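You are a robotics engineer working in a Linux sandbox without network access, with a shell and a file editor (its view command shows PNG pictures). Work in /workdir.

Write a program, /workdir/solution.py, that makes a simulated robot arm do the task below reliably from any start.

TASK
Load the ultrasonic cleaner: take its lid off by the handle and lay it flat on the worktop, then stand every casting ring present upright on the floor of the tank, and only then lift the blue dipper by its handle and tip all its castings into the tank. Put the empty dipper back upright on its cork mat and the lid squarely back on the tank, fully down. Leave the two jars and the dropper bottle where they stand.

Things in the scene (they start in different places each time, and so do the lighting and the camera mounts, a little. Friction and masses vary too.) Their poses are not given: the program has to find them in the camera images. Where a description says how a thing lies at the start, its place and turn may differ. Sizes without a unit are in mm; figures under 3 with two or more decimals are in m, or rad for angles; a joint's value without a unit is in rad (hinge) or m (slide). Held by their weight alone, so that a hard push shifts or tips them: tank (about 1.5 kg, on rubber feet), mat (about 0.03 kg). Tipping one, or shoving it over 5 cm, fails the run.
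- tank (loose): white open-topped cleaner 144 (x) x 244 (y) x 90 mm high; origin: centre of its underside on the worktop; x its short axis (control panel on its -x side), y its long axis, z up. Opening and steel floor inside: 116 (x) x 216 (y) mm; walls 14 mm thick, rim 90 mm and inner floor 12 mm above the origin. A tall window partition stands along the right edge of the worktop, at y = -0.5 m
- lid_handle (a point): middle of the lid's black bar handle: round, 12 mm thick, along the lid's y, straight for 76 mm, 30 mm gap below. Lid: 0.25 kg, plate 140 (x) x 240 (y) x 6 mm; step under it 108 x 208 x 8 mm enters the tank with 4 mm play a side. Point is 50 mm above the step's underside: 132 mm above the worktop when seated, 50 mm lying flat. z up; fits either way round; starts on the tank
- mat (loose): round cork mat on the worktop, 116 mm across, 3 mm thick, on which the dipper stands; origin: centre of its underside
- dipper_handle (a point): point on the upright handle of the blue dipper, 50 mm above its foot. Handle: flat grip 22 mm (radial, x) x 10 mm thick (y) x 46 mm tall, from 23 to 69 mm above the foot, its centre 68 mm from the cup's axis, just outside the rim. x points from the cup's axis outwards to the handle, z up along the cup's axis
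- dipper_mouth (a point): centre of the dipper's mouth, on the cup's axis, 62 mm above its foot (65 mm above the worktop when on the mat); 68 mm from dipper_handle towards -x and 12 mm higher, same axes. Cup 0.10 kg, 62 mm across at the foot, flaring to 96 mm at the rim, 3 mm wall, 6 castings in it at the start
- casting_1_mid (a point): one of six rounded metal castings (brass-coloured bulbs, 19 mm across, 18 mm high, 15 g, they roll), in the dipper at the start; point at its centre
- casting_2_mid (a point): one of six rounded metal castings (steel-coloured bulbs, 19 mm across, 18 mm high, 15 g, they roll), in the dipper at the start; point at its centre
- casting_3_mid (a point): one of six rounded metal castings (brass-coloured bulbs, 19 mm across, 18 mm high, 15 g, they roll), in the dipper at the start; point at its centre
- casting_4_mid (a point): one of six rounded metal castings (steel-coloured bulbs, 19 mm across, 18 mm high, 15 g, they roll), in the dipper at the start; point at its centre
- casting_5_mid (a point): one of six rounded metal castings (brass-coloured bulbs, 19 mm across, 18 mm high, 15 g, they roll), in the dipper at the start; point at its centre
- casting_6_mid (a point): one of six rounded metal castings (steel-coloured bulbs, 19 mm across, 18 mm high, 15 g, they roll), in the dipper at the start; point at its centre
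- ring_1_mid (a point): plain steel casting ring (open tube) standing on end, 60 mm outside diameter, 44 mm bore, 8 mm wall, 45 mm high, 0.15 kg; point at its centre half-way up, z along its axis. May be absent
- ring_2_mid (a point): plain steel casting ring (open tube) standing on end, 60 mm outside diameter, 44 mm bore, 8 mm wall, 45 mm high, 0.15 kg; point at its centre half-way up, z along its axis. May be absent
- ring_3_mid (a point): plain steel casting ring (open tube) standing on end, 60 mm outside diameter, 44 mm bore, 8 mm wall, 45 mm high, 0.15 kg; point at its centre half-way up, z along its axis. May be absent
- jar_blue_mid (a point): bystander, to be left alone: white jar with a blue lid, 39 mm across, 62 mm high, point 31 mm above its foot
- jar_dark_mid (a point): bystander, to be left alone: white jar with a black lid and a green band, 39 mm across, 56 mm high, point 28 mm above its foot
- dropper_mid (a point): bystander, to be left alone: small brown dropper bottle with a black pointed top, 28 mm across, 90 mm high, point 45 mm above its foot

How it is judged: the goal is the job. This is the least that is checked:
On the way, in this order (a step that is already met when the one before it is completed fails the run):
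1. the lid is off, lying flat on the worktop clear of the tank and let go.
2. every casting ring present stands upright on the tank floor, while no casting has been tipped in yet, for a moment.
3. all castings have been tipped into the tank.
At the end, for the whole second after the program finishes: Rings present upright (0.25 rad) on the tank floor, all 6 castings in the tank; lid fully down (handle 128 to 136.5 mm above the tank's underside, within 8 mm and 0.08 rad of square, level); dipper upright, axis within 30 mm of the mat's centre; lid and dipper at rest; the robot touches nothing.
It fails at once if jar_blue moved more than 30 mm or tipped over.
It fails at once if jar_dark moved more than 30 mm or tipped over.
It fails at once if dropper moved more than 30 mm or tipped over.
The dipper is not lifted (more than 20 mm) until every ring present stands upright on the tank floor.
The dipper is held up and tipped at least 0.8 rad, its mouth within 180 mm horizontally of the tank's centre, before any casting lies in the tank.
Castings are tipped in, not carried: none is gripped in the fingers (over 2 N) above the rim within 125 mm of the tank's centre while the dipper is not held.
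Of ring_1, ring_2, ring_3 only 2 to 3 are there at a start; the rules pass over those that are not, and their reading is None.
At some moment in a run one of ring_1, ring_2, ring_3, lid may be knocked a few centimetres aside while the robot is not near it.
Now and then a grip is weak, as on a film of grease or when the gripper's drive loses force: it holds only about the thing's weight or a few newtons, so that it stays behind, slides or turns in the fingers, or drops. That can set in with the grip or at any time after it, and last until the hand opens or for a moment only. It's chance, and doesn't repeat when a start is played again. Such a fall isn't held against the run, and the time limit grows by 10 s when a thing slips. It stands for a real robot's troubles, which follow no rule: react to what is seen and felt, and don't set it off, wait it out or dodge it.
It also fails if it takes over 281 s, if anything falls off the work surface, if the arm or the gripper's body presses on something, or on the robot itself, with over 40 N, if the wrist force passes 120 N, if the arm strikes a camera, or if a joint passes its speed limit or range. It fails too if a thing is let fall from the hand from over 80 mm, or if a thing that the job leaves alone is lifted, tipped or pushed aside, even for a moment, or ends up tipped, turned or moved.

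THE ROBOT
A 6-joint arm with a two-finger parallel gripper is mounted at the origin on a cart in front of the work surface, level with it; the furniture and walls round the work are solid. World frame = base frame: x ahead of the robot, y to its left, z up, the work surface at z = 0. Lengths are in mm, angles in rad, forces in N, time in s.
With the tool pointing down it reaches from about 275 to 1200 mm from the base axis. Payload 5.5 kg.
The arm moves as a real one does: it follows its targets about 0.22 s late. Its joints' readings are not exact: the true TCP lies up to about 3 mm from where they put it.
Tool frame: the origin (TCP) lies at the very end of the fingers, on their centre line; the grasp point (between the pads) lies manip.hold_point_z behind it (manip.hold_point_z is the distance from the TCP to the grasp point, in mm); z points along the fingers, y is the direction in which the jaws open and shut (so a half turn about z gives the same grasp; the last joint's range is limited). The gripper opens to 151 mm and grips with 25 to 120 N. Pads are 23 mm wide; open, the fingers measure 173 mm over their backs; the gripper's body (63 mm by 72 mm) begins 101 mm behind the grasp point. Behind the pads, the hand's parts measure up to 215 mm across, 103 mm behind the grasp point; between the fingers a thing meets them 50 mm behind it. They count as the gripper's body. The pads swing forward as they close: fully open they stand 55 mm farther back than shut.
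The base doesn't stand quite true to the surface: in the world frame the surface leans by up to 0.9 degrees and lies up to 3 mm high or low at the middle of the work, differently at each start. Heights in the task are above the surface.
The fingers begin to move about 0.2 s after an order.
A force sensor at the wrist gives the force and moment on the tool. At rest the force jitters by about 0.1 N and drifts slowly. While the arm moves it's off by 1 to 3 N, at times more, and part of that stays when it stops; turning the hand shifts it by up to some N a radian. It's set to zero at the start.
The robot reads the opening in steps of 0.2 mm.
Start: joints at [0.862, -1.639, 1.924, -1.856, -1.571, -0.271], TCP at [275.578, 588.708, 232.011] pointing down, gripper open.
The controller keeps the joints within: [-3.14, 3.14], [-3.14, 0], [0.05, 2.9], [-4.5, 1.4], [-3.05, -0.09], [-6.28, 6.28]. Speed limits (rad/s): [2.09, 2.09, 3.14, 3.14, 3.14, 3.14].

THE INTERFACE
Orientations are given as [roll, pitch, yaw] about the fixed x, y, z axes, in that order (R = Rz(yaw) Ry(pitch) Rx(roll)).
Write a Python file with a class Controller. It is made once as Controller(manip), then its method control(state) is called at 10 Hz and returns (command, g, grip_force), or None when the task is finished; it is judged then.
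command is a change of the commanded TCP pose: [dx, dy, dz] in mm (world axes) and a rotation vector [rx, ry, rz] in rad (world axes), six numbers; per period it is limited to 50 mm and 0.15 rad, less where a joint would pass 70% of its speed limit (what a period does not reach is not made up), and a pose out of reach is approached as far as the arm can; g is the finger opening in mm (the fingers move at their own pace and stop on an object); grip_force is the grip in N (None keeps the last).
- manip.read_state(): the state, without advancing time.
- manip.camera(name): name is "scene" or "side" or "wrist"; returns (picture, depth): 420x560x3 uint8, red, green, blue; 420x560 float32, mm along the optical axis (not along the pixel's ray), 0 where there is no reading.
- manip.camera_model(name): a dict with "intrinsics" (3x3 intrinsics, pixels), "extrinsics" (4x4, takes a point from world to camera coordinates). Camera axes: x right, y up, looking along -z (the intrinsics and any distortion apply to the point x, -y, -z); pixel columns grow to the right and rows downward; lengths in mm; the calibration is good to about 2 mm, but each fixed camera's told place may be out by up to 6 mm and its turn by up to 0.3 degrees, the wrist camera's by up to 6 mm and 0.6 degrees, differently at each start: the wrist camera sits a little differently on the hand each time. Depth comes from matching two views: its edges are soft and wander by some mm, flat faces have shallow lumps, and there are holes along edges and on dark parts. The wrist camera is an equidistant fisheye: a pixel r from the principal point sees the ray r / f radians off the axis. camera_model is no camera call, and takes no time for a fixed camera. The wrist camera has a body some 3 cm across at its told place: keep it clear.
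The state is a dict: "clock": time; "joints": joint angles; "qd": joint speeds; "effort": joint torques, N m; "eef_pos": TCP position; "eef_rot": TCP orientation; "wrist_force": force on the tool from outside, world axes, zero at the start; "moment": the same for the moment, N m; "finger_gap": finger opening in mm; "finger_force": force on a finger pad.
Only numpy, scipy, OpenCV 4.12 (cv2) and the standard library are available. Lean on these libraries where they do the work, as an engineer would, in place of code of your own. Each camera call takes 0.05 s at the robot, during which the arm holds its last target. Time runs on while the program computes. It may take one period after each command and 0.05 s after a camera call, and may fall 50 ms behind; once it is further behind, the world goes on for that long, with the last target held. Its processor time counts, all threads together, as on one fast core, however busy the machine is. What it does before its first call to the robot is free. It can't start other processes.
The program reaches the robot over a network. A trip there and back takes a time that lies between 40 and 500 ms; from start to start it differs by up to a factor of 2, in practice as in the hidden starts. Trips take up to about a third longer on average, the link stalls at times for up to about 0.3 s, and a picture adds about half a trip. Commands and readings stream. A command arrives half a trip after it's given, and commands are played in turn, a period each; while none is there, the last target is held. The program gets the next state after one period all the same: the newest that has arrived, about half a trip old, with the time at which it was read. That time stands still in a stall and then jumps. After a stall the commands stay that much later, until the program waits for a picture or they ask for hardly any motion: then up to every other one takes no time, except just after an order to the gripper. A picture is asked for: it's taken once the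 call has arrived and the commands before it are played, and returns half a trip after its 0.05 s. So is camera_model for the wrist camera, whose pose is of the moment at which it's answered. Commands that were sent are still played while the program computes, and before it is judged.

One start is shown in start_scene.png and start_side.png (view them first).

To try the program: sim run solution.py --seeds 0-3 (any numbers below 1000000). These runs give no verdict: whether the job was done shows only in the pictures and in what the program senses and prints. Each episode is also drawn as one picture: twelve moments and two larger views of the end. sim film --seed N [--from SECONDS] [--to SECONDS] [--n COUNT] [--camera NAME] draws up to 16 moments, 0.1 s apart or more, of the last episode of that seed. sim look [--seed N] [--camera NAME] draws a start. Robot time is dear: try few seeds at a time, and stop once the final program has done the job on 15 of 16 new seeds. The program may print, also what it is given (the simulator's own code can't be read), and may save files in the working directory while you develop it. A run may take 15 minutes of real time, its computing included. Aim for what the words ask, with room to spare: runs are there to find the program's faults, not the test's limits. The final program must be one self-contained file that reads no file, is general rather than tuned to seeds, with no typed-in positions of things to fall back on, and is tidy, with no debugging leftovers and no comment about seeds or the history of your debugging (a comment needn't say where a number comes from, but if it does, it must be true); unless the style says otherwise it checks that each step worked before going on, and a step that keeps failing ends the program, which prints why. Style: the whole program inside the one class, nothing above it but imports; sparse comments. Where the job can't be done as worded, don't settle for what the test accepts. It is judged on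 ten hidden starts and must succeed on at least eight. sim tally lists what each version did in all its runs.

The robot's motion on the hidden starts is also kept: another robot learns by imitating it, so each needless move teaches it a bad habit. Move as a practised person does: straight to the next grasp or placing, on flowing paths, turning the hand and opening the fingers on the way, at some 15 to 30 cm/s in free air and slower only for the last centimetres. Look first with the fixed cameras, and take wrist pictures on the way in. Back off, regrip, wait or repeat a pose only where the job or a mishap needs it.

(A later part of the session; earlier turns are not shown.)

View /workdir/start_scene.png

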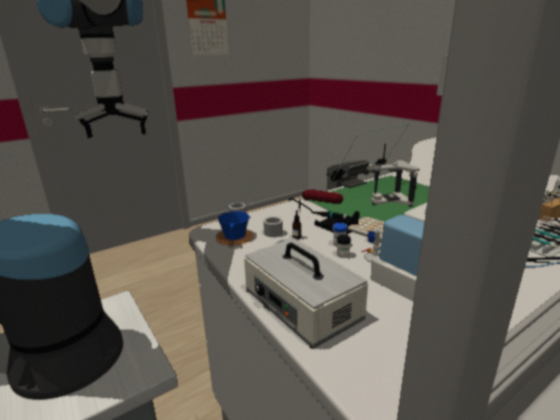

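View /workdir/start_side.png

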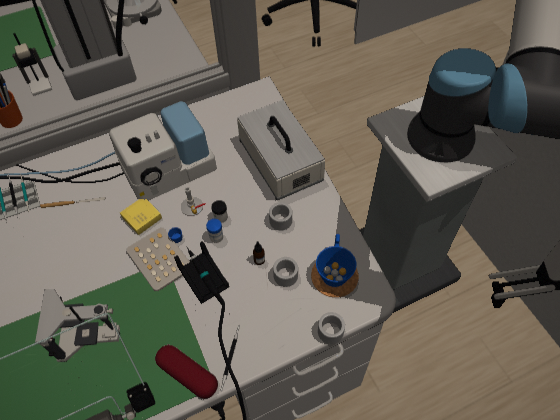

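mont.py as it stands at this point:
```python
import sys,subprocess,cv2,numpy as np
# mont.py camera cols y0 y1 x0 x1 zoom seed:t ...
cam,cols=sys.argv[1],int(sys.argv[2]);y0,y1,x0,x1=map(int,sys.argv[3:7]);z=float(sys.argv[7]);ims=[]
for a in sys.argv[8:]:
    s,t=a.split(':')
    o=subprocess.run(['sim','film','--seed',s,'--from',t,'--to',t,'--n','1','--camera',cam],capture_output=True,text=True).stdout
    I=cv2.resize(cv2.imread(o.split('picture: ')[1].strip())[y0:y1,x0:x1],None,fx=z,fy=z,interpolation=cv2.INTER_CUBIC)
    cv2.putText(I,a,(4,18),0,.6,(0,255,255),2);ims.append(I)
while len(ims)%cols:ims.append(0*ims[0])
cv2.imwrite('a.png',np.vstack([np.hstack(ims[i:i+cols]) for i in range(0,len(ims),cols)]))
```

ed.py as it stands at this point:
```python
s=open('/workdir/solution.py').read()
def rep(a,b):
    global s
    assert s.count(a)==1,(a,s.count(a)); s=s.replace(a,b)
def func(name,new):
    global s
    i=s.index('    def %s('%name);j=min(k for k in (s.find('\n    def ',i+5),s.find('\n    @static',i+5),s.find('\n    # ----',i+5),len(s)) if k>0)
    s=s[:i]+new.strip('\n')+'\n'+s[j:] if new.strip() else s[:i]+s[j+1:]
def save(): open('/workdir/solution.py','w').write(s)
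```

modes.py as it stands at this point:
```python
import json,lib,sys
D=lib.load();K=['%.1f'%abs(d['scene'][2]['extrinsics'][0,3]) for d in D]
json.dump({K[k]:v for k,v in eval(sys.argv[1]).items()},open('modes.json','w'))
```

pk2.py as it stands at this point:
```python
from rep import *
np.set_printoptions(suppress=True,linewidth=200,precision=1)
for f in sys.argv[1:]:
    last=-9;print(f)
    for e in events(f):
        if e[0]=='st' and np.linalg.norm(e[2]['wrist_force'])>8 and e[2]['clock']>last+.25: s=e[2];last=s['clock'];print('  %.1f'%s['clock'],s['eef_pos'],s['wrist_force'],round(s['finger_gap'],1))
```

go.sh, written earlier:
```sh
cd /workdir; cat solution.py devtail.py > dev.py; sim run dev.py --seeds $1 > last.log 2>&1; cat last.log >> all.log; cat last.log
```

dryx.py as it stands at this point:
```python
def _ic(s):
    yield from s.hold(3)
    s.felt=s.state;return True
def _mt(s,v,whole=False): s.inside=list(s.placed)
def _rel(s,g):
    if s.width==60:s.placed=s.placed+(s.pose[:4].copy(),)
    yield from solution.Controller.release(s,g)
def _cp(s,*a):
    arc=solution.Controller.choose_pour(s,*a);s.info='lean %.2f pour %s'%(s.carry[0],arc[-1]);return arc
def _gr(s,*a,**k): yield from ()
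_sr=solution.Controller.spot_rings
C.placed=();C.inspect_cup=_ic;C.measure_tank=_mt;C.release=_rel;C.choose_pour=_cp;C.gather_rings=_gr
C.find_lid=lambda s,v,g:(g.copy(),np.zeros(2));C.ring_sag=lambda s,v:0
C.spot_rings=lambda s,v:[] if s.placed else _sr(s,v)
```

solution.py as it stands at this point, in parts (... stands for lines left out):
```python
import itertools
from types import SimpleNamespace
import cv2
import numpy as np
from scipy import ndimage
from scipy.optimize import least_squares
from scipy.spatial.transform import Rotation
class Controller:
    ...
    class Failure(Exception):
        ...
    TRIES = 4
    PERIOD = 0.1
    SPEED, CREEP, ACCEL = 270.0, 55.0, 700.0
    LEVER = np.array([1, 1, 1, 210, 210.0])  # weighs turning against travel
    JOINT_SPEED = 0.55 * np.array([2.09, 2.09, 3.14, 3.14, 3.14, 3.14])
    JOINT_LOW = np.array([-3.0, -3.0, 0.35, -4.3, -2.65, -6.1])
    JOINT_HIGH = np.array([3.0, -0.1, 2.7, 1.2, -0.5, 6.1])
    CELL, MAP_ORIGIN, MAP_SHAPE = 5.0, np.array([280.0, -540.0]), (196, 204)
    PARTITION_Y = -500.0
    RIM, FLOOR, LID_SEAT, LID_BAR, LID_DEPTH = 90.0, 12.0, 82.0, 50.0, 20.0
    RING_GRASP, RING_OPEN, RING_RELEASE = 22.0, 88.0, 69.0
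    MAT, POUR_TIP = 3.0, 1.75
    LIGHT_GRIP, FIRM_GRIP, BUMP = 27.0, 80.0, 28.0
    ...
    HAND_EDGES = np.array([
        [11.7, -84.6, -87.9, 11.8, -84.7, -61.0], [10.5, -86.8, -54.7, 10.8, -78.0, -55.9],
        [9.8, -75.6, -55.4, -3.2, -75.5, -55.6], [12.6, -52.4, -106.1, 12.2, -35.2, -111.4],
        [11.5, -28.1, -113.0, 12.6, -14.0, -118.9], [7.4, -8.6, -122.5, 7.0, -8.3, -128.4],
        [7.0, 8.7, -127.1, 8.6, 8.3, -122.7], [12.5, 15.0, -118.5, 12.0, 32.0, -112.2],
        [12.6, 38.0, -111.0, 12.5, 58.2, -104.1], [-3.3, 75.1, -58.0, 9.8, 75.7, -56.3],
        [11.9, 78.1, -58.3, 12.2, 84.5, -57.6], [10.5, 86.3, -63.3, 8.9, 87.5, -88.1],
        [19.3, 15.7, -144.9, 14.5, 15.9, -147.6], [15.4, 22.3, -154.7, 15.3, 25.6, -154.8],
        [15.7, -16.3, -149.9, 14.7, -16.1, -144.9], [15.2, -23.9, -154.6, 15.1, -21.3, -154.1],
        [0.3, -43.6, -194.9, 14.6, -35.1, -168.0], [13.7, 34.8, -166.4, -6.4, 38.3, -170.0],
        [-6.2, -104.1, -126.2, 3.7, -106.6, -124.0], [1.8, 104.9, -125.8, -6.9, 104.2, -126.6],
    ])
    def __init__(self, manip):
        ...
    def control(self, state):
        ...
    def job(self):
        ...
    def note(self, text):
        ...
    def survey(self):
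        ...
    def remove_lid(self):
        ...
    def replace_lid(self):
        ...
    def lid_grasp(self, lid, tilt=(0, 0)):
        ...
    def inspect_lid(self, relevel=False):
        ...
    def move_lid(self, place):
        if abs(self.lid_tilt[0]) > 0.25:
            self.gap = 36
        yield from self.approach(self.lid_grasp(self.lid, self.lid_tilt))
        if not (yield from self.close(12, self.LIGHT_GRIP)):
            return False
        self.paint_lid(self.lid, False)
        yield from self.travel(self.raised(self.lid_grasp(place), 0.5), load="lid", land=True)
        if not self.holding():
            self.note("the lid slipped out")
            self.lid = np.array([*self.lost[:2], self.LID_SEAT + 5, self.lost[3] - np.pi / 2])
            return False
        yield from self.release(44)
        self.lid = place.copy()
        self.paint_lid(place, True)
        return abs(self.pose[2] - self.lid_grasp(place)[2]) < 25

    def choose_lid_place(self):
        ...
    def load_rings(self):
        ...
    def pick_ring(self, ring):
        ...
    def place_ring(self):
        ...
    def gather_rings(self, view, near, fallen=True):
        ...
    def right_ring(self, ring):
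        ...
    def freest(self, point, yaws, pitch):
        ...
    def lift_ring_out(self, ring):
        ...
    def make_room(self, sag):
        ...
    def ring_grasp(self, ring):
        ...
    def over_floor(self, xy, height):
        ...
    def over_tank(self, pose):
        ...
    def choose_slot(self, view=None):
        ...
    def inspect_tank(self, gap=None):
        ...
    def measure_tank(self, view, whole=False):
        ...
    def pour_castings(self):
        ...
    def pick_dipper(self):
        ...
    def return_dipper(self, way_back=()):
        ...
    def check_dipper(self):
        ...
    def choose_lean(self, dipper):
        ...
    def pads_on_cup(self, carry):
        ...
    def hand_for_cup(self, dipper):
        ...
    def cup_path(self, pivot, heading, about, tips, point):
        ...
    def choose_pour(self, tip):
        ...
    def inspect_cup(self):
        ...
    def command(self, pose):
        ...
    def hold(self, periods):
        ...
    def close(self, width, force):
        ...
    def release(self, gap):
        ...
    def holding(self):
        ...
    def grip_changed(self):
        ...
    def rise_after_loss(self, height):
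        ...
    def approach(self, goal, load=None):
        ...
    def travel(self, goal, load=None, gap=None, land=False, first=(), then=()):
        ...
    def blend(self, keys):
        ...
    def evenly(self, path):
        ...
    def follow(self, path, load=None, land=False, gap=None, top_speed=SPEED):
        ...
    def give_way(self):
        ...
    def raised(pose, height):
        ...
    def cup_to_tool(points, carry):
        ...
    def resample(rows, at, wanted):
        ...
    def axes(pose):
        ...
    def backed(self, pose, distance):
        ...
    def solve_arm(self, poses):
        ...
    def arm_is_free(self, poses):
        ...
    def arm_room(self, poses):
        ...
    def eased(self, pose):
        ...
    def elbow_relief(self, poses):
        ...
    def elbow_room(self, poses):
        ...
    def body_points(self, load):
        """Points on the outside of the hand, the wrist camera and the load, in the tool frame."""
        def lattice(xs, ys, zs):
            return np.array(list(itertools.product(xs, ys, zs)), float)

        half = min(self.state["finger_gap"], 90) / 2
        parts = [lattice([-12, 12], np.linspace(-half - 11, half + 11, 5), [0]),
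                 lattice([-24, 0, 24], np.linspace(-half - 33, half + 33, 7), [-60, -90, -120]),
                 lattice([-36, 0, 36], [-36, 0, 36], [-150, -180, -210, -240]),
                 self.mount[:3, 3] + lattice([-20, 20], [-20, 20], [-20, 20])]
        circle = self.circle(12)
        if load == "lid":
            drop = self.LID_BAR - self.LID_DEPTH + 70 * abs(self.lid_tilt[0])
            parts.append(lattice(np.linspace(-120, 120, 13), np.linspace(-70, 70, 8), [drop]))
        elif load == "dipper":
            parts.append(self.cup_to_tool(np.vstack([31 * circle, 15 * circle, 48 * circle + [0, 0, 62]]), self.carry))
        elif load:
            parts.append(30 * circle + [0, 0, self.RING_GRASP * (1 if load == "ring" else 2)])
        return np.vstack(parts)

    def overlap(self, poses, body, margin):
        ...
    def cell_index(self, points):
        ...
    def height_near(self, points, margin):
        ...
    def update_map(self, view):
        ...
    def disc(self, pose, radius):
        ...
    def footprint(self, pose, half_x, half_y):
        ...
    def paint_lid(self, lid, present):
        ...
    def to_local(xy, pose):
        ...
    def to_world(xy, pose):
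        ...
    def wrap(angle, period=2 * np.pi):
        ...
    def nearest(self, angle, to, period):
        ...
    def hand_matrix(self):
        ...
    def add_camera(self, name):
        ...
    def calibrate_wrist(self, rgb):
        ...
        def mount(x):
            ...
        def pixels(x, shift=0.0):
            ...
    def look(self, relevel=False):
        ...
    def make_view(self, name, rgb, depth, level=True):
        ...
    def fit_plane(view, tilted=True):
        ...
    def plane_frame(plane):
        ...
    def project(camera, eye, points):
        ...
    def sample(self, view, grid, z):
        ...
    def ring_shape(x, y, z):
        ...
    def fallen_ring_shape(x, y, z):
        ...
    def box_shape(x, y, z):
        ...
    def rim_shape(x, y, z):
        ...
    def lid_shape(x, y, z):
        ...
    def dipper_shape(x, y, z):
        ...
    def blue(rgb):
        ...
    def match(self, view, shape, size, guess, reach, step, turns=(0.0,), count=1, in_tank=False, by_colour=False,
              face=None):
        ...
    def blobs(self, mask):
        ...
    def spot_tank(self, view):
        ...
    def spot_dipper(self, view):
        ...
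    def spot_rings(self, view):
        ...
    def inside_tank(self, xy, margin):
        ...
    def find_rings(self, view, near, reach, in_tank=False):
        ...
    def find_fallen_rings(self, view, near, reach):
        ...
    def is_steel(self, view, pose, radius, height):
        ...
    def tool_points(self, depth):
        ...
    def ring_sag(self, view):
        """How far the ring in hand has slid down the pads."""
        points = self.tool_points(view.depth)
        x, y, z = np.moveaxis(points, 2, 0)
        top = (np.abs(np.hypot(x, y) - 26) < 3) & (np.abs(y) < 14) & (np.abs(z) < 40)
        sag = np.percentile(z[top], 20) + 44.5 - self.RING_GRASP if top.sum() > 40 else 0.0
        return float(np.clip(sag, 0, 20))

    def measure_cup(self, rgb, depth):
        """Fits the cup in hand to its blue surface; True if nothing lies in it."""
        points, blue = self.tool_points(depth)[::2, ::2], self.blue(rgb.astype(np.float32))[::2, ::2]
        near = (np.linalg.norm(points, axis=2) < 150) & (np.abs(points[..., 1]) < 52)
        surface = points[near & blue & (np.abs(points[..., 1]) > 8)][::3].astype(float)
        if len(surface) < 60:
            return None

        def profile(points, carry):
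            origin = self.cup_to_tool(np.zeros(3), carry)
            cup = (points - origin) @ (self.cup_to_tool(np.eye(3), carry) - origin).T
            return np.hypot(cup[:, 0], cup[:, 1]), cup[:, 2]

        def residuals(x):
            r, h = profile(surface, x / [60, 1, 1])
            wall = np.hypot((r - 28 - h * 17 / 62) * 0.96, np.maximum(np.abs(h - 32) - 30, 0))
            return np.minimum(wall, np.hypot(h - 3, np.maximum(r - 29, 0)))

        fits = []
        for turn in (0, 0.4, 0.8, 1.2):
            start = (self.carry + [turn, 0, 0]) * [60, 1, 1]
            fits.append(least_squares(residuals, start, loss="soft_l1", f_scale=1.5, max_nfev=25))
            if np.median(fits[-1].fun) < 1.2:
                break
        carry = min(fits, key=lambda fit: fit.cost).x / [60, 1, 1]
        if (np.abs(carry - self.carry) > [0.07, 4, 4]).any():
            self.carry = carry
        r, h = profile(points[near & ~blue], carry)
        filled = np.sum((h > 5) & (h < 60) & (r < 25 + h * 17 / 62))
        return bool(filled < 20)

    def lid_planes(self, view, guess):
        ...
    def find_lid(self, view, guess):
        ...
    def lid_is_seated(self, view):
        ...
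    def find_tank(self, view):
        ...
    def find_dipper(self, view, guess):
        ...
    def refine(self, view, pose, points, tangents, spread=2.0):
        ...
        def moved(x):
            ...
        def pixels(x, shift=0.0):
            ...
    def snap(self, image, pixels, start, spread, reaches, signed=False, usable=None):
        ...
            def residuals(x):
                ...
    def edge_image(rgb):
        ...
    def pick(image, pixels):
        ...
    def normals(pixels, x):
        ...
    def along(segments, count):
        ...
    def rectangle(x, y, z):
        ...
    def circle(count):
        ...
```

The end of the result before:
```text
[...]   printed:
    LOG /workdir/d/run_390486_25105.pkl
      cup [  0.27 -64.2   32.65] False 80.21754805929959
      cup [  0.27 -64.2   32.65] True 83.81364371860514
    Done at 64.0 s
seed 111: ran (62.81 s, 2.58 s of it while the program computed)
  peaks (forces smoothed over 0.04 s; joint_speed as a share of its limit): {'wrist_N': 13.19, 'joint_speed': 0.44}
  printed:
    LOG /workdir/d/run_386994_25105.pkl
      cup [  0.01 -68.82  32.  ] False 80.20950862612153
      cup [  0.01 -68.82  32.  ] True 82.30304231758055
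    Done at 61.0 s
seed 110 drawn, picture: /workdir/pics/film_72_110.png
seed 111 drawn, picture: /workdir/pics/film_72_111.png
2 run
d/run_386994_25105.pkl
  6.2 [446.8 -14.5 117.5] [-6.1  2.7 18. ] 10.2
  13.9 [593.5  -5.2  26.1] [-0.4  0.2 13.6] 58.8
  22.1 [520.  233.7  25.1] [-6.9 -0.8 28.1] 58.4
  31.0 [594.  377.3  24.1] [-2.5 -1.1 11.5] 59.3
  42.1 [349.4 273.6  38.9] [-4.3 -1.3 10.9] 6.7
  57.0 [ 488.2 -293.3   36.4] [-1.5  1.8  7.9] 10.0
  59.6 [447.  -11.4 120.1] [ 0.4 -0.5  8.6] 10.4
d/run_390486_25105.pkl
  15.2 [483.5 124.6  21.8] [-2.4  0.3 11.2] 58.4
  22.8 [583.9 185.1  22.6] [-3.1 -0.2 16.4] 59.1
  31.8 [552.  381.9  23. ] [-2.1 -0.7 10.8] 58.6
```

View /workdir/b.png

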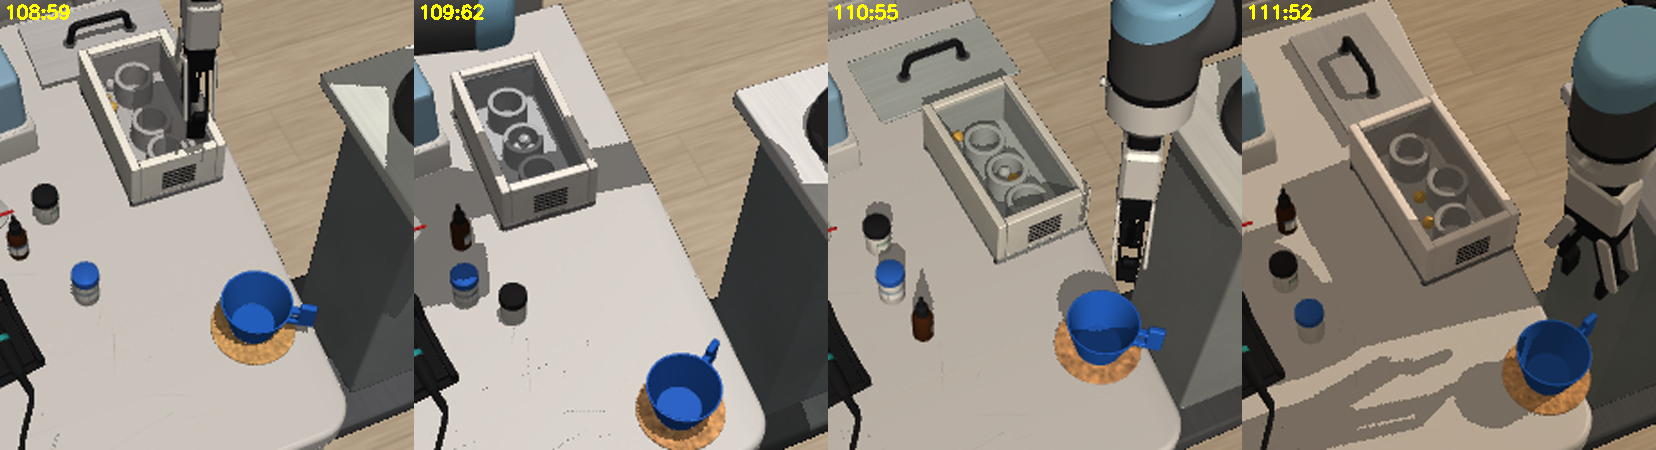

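```bash
cd /workdir && sim run solution.py --seeds 112-115 2>&1 | tee -a final.log; sim tally | grep stands
```

```text
seed 112: ran (67.03 s, 2.82 s of it while the program computed)
  peaks (forces smoothed over 0.04 s; joint_speed as a share of its limit): {'wrist_N': 46.51, 'joint_speed': 0.49}
  printed:
    Done at 65.2 s
seed 113: ran (57.34 s, 2.66 s of it while the program computed)
  peaks (forces smoothed over 0.04 s; joint_speed as a share of its limit): {'wrist_N': 12.25, 'joint_speed': 0.52}
  printed:
    Done at 55.4 s
seed 114: ran (58.67 s, 2.42 s of it while the program computed)
  peaks (forces smoothed over 0.04 s; joint_speed as a share of its limit): {'wrist_N': 11.16, 'joint_speed': 0.47}
  printed:
    Done at 56.8 s
seed 115: ran (62.54 s, 2.92 s of it while the program computed)
  peaks (forces smoothed over 0.04 s; joint_speed as a share of its limit): {'wrist_N': 12.68, 'joint_speed': 0.45}
  printed:
    Done at 60.5 s
seed 112 drawn, picture: /workdir/pics/film_76_112.png
seed 113 drawn, picture: /workdir/pics/film_76_113.png
seed 114 drawn, picture: /workdir/pics/film_76_114.png
seed 115 drawn, picture: /workdir/pics/film_76_115.png
4 run
version 19, solution.py as it stands: 8 runs, on seeds 108-115; peak wrist force 60 N, highest fall 112 mm, largest shift of a thing to be left alone 0 mm
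```

```bash
cd /workdir && python3 mont.py side 4 80 330 220 450 1.8 112:55.5 113:46 114:47.5 115:51 112:67 113:57.3 114:58.6 115:62.5; cp a.png b.png; python3 mont.py wrist 10 160 330 230 370 1.35 $(for t in $(seq 6 0.8 65); do echo 112:$t; done)
```

View /workdir/b.png

View /workdir/a.png

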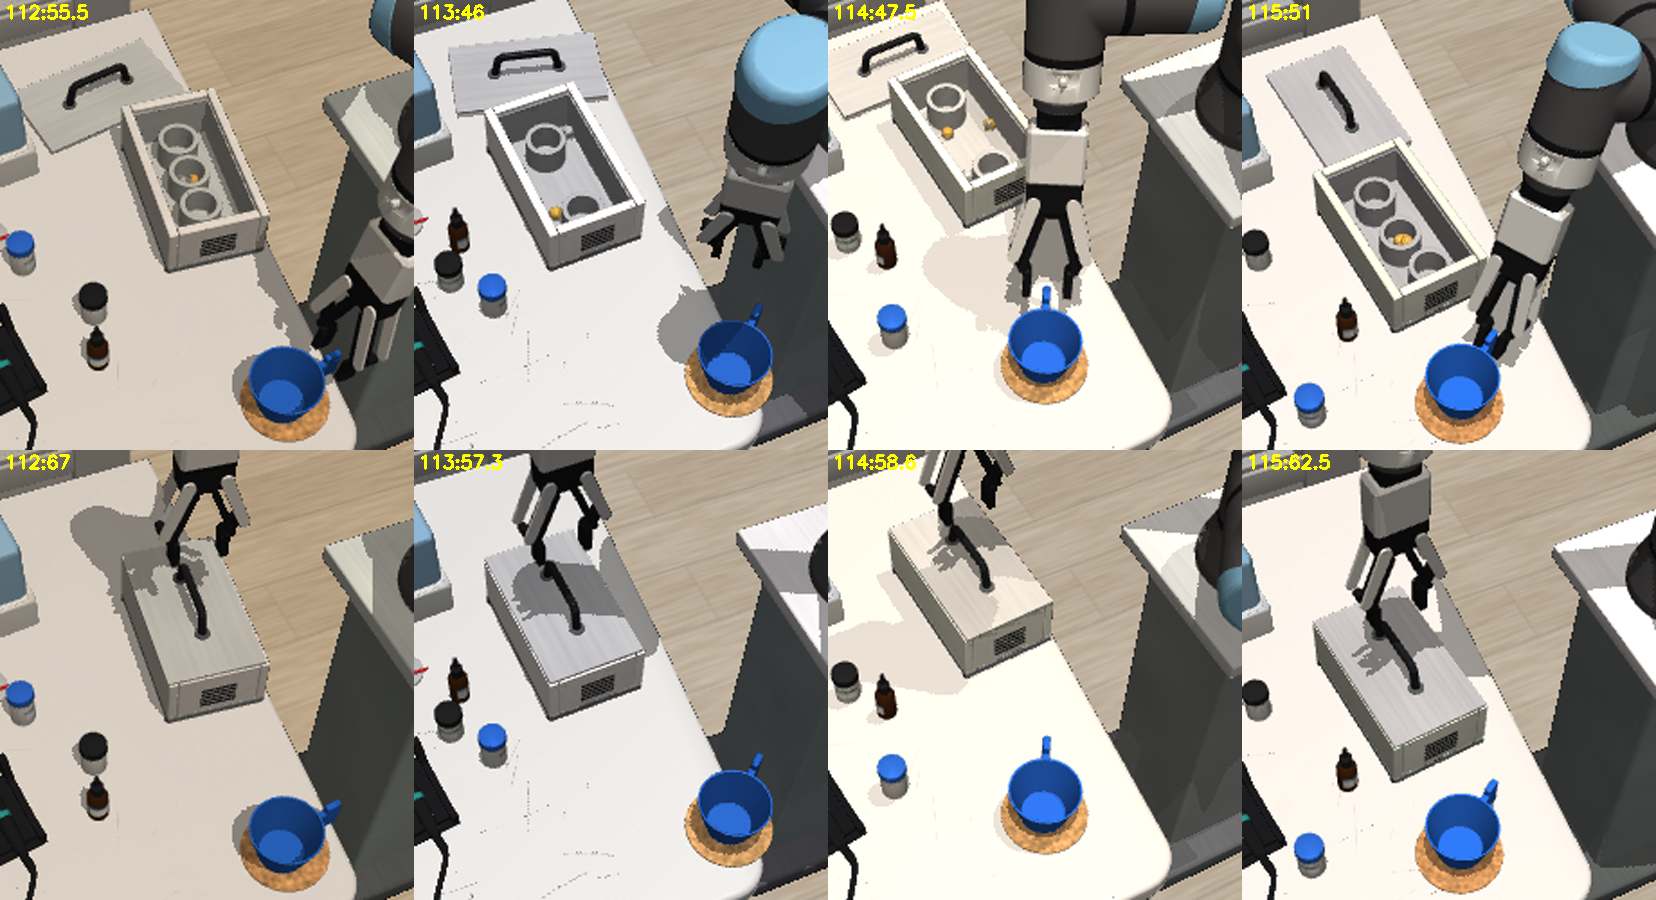

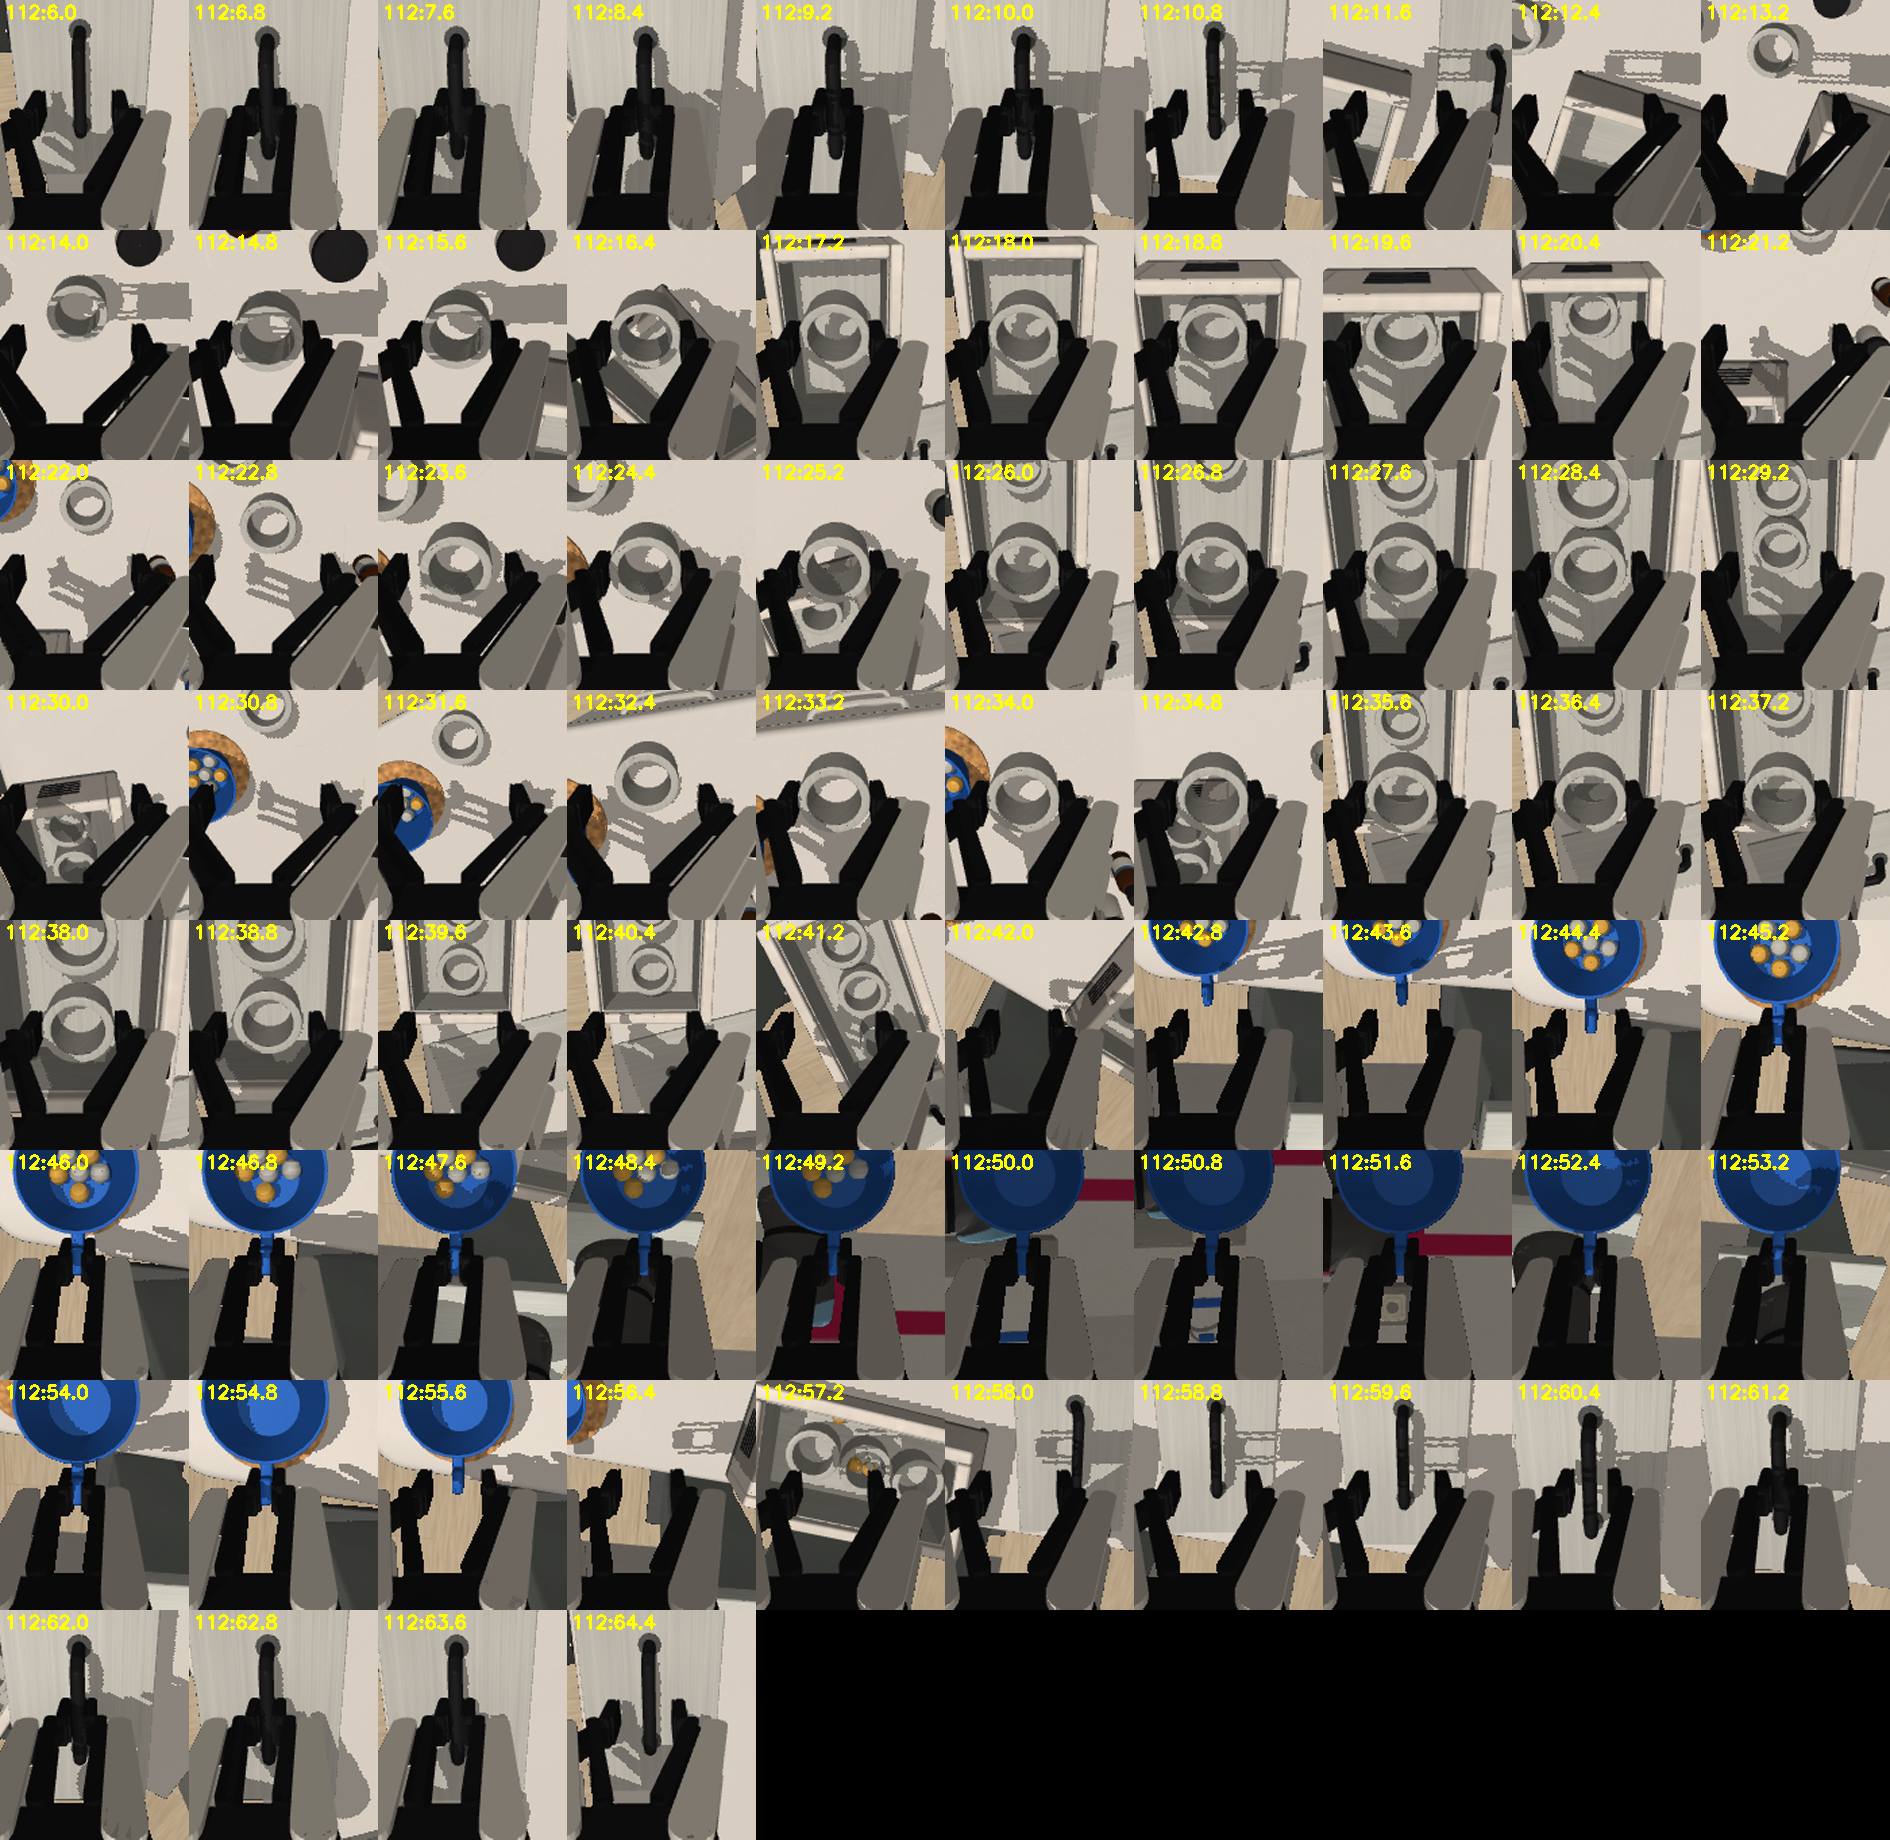

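```bash
cd /workdir && sim run solution.py --seeds 116-119 2>&1 | tee -a final.log; sim tally | grep stands
```

```text
seed 116: ran (56.48 s, 2.92 s of it while the program computed)
  peaks (forces smoothed over 0.04 s; joint_speed as a share of its limit): {'wrist_N': 13.88, 'joint_speed': 0.49}
  printed:
    Done at 54.4 s
seed 117: ran (53.58 s, 2.74 s of it while the program computed)
  peaks (forces smoothed over 0.04 s; joint_speed as a share of its limit): {'wrist_N': 81.47, 'joint_speed': 0.41}
  printed:
    Done at 51.5 s
seed 118: ran (65.32 s, 2.65 s of it while the program computed)
  peaks (forces smoothed over 0.04 s; joint_speed as a share of its limit): {'wrist_N': 13.76, 'joint_speed': 0.43}
  printed:
    Done at 63.5 s
seed 119: ran (55.35 s, 2.83 s of it while the program computed)
  peaks (forces smoothed over 0.04 s; joint_speed as a share of its limit): {'wrist_N': 13.07, 'joint_speed': 0.47}
  printed:
    Done at 53.4 s
seed 116 drawn, picture: /workdir/pics/film_80_116.png
seed 117 drawn, picture: /workdir/pics/film_80_117.png
seed 118 drawn, picture: /workdir/pics/film_80_118.png
seed 119 drawn, picture: /workdir/pics/film_80_119.png
4 run
version 19, solution.py as it stands: 12 runs, on seeds 108-119; peak wrist force 82 N, highest fall 112 mm, largest shift of a thing to be left alone 0 mm
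```

```bash
cd /workdir && python3 mont.py side 4 80 330 220 450 1.8 116:45 117:42.5 118:54 119:44 116:56.4 117:53.5 118:65.3 119:55.3; cp a.png b.png; python3 mont.py wrist 10 160 330 230 370 1.35 $(for t in $(seq 5.4 0.6 51); do echo 117:$t; done)
```

View /workdir/b.png

View /workdir/a.png

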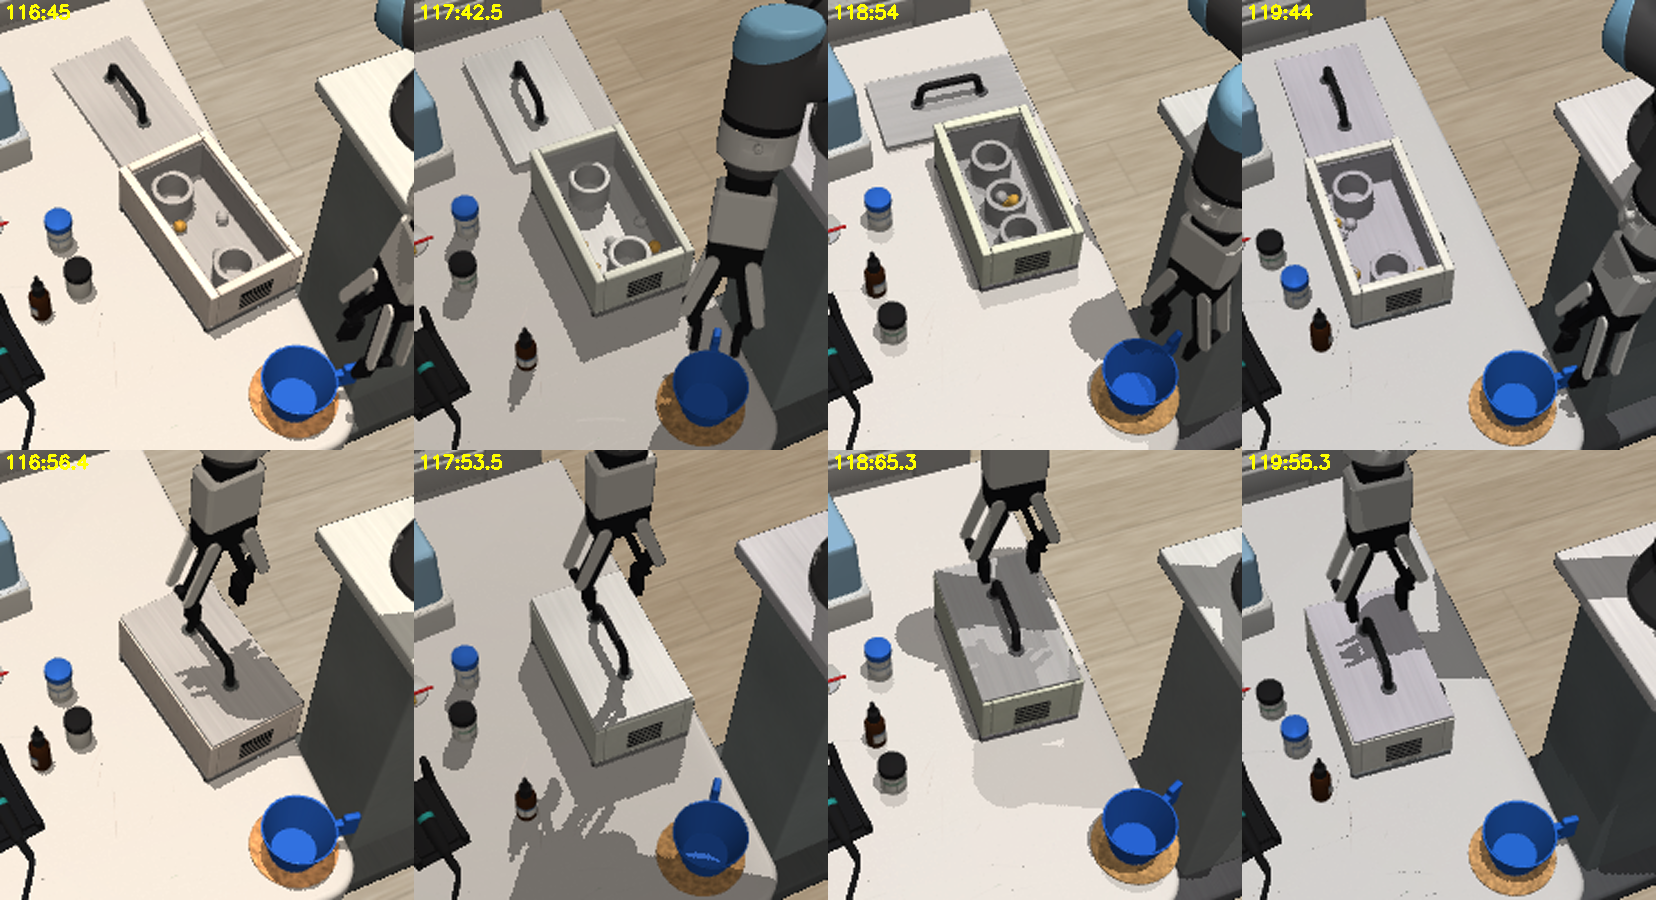

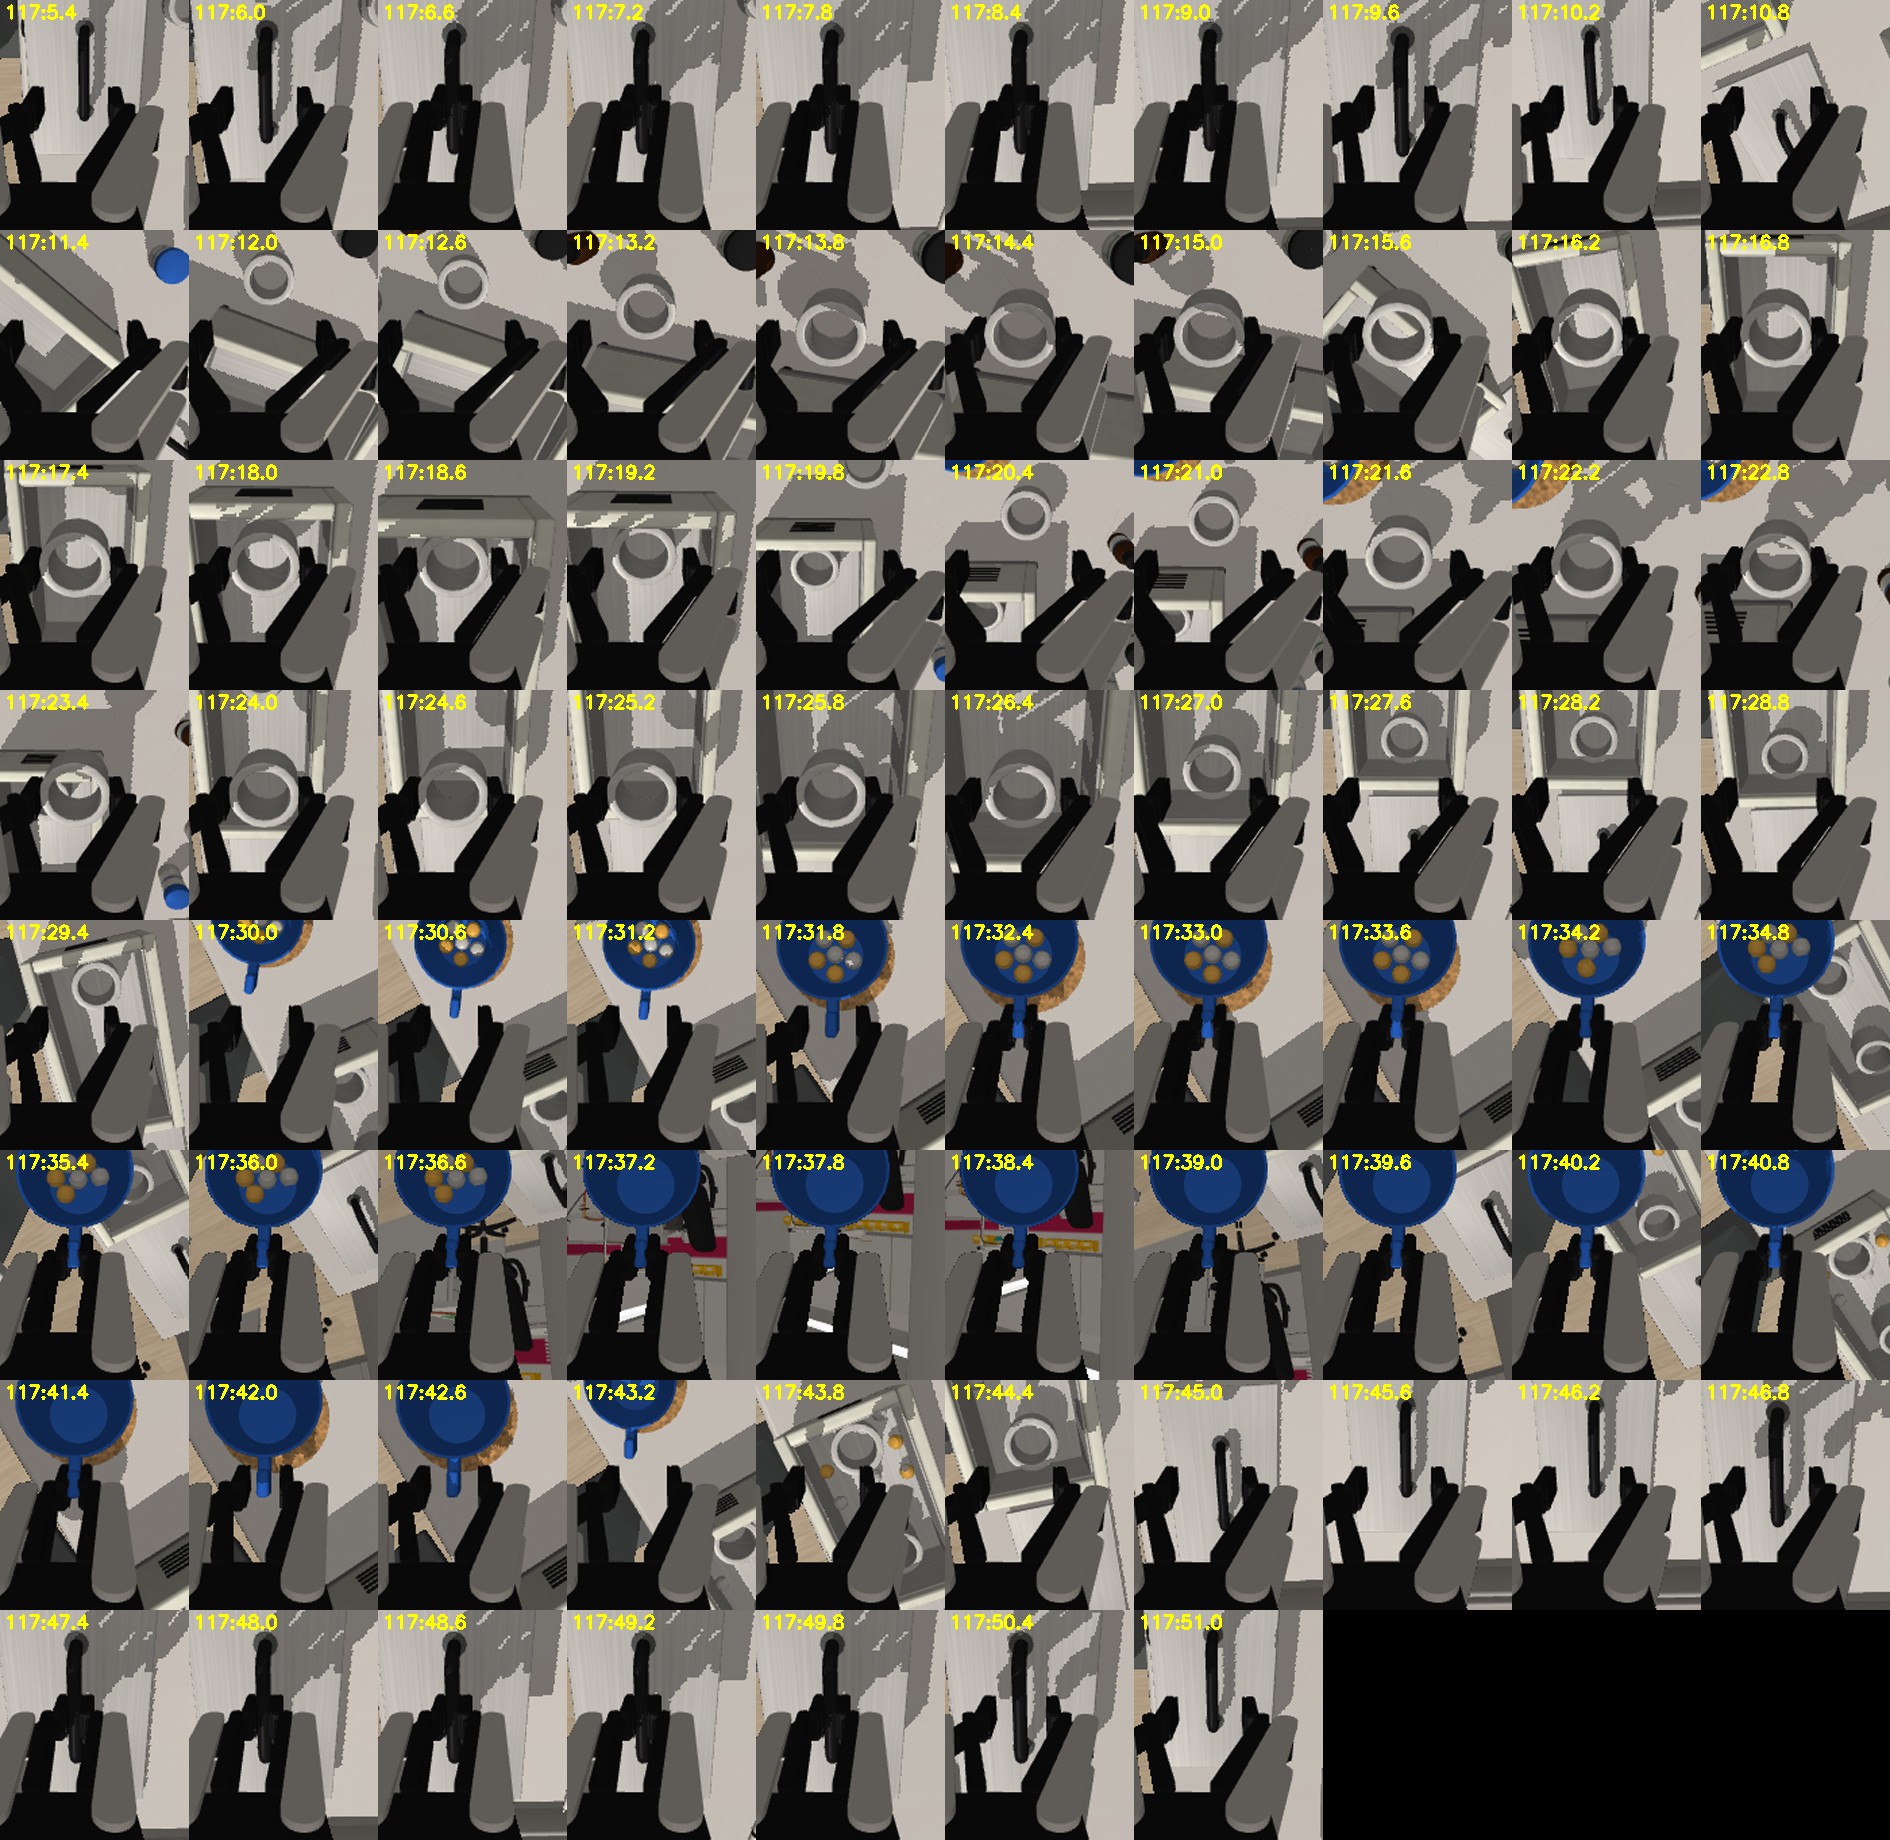

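```bash
cd /workdir && export OMP_NUM_THREADS=1 OPENBLAS_NUM_THREADS=1; cp solution.py v3_solution.py; python3 - <<'E'
from ed import *
rep('''        yield from self.travel(self.raised(self.lid_grasp(place), 0.5), load="lid", land=True)
''','''        goal = self.lid_grasp(place)
        if (yield from self.travel(self.raised(goal, 40), load="lid", then=[self.raised(goal, 19)])):
            landing = self.raised(goal, self.lid_sag(self.manip.camera("wrist")[1]) + 0.5)
            yield from self.follow(self.blend([self.pose, landing]), load="lid", land=True)
''')
rep("return abs(self.pose[2] - self.lid_grasp(place)[2]) < 25","return np.linalg.norm((self.pose - goal)[:3]) < 25")
rep('''            drop = self.LID_BAR - self.LID_DEPTH + 70 * abs(self.lid_tilt[0])
''','''            drop = self.LID_BAR - self.LID_DEPTH + 70 * abs(self.lid_tilt[0]) + 8  # it may slide down the pads
''')
rep('''    def measure_cup(self''','''    def lid_sag(self, depth):
        """How far the lid in hand has slid down the pads."""
        x, y, z = self.tool_points(depth)[::2, ::2].reshape(-1, 3).T.astype(float)
        plate = (np.abs(x - 40) < 65) & (np.abs(np.abs(y) - 42) < 18) & (np.abs(z - 25) < 30)
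        if plate.sum() < 200:
            return 0.0
        fit = least_squares(lambda p: (p[0] + p[1] * x + p[2] * y - z)[plate], [20, 0, 0], loss="soft_l1").x
        sag = fit[0] + 14 - self.LID_BAR + self.LID_DEPTH
        return float(np.clip(sag, 0, 18))

    def measure_cup(self''')
save()
E
sed -i 's/^C.find_lid=/C.lid_sag=lambda s,d:0;C.find_lid=/' dryx.py; python3 dry.py | grep -v Done | cut -c1-70 | awk '{print $1,$3,$5,$12,$14}' | tr '\n' ';'
cat >> devtail.py <<'E'
    def lid_sag(s,d):
        x, y, z = s.tool_points(d)[::2, ::2].reshape(-1, 3).T.astype(float)
        plate = (np.abs(x - 40) < 65) & (np.abs(np.abs(y) - 42) < 18) & (np.abs(z - 25) < 30)
        r=super().lid_sag(d);print('  lid sag',r,plate.sum(),np.percentile(z[plate],[5,50,95]));return r
    def approach(s,g,load=None):
        if ['high'] in s.modes() and s.gap==56 and s.state['clock']>30: g=s.raised(g,11)
        return (yield from super().approach(g,load))
E
python3 modes.py "{5:[['high']]}"; sh go.sh 5,25; python3 pk2.py $(ls -t d/run_* | head -2)
```

```text
0 -1 108 0.50 217;1 -2 106 0.48 223;2 0 131 0.44 282;3 -0 40 0.45 224;4 -3 101 0.50 220;5 -0 101 0.46 221;6 -1 131 0.48 217;7 -5 131 0.50 217;8 -2 80 0.48 278;9 -1 74 0.42 257;10 -1 90 0.44 221;11 -0 131 0.45 229;12 -1 98 0.44 224;13 -0 131 0.51 278;14 -1 16 0.55 283;15 -2 85 0.46 279;16 -2 95 0.52 221;17 -3 85 0.44 278;18 -5 131 0.47 280;19 -1 56 0.48 222;20 -2 101 0.44 220;21 -0 40 0.48 223;22 -0 43 0.43 277;23 -0 131 0.43 283;24 -2 122 0.47 221;25 -0 23 0.49 285;26 -1 48 0.50 224;27 -1 131 0.50 217;seed 5: ran (65.87 s, 2.56 s of it while the program computed)
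  peaks (forces smoothed over 0.04 s; joint_speed as a share of its limit): {'wrist_N': 14.89, 'joint_speed': 0.44}
  printed:
    LOG /workdir/d/run_404046_25870.pkl
    INJECT [['high']]
      lid sag 0.0 3541 [14.59 15.86 17.13]
      cup [  0.33 -63.17  32.97] False 80.16356220468879
      cup [  0.33 -63.17  32.97] True 83.8065631552422
      lid sag 10.909440873550857 3356 [25.4  26.79 28.1 ]
    Done at 64.1 s
seed 25: ran (76.48 s, 2.55 s of it while the program computed)
  peaks (forces smoothed over 0.04 s; joint_speed as a share of its limit): {'wrist_N': 12.52, 'joint_speed': 0.47}
  printed:
    LOG /workdir/d/run_406977_25870.pkl
      lid sag 0.5890054095430095 3685 [15.27 16.54 17.8 ]
      cup [  0.07 -67.74  32.04] False 80.12175433206721
      cup [  0.07 -67.74  32.04] True 83.58092205974572
      lid sag 1.010818618415044 3678 [15.9  17.17 18.31]
    Done at 74.5 s
seed 5 drawn, picture: /workdir/pics/film_82_5.png
seed 25 drawn, picture: /workdir/pics/film_82_25.png
2 run
d/run_406977_25870.pkl
  18.4 [627.6 168.9  22.5] [-3.1 -0.2 11.8] 58.6
  27.7 [584.7 259.9  22.4] [-2.7 -0.4 10.8] 59.3
  38.2 [608.1 352.4  21.6] [-2.1 -0.7  9.1] 57.4
  50.8 [385.1 197.8  38.6] [-2.2 -0.1  7.9] 6.9
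d/run_404046_25870.pkl
  15.6 [556.7 140.2  21.7] [-1.4  0.   9.8] 59.5
  23.3 [644.3 192.8  21.8] [-4.1 -0.7 12. ] 58.4
  32.3 [552.5 381.1  24.5] [-2.  -1.   8.3] 59.3
  44.0 [428.7 245.2  37.3] [-3.6 -1.5  7.8] 6.9
  59.3 [ 500.1 -347.7   33.3] [-1.5  1.5  8.4] 9.4
```

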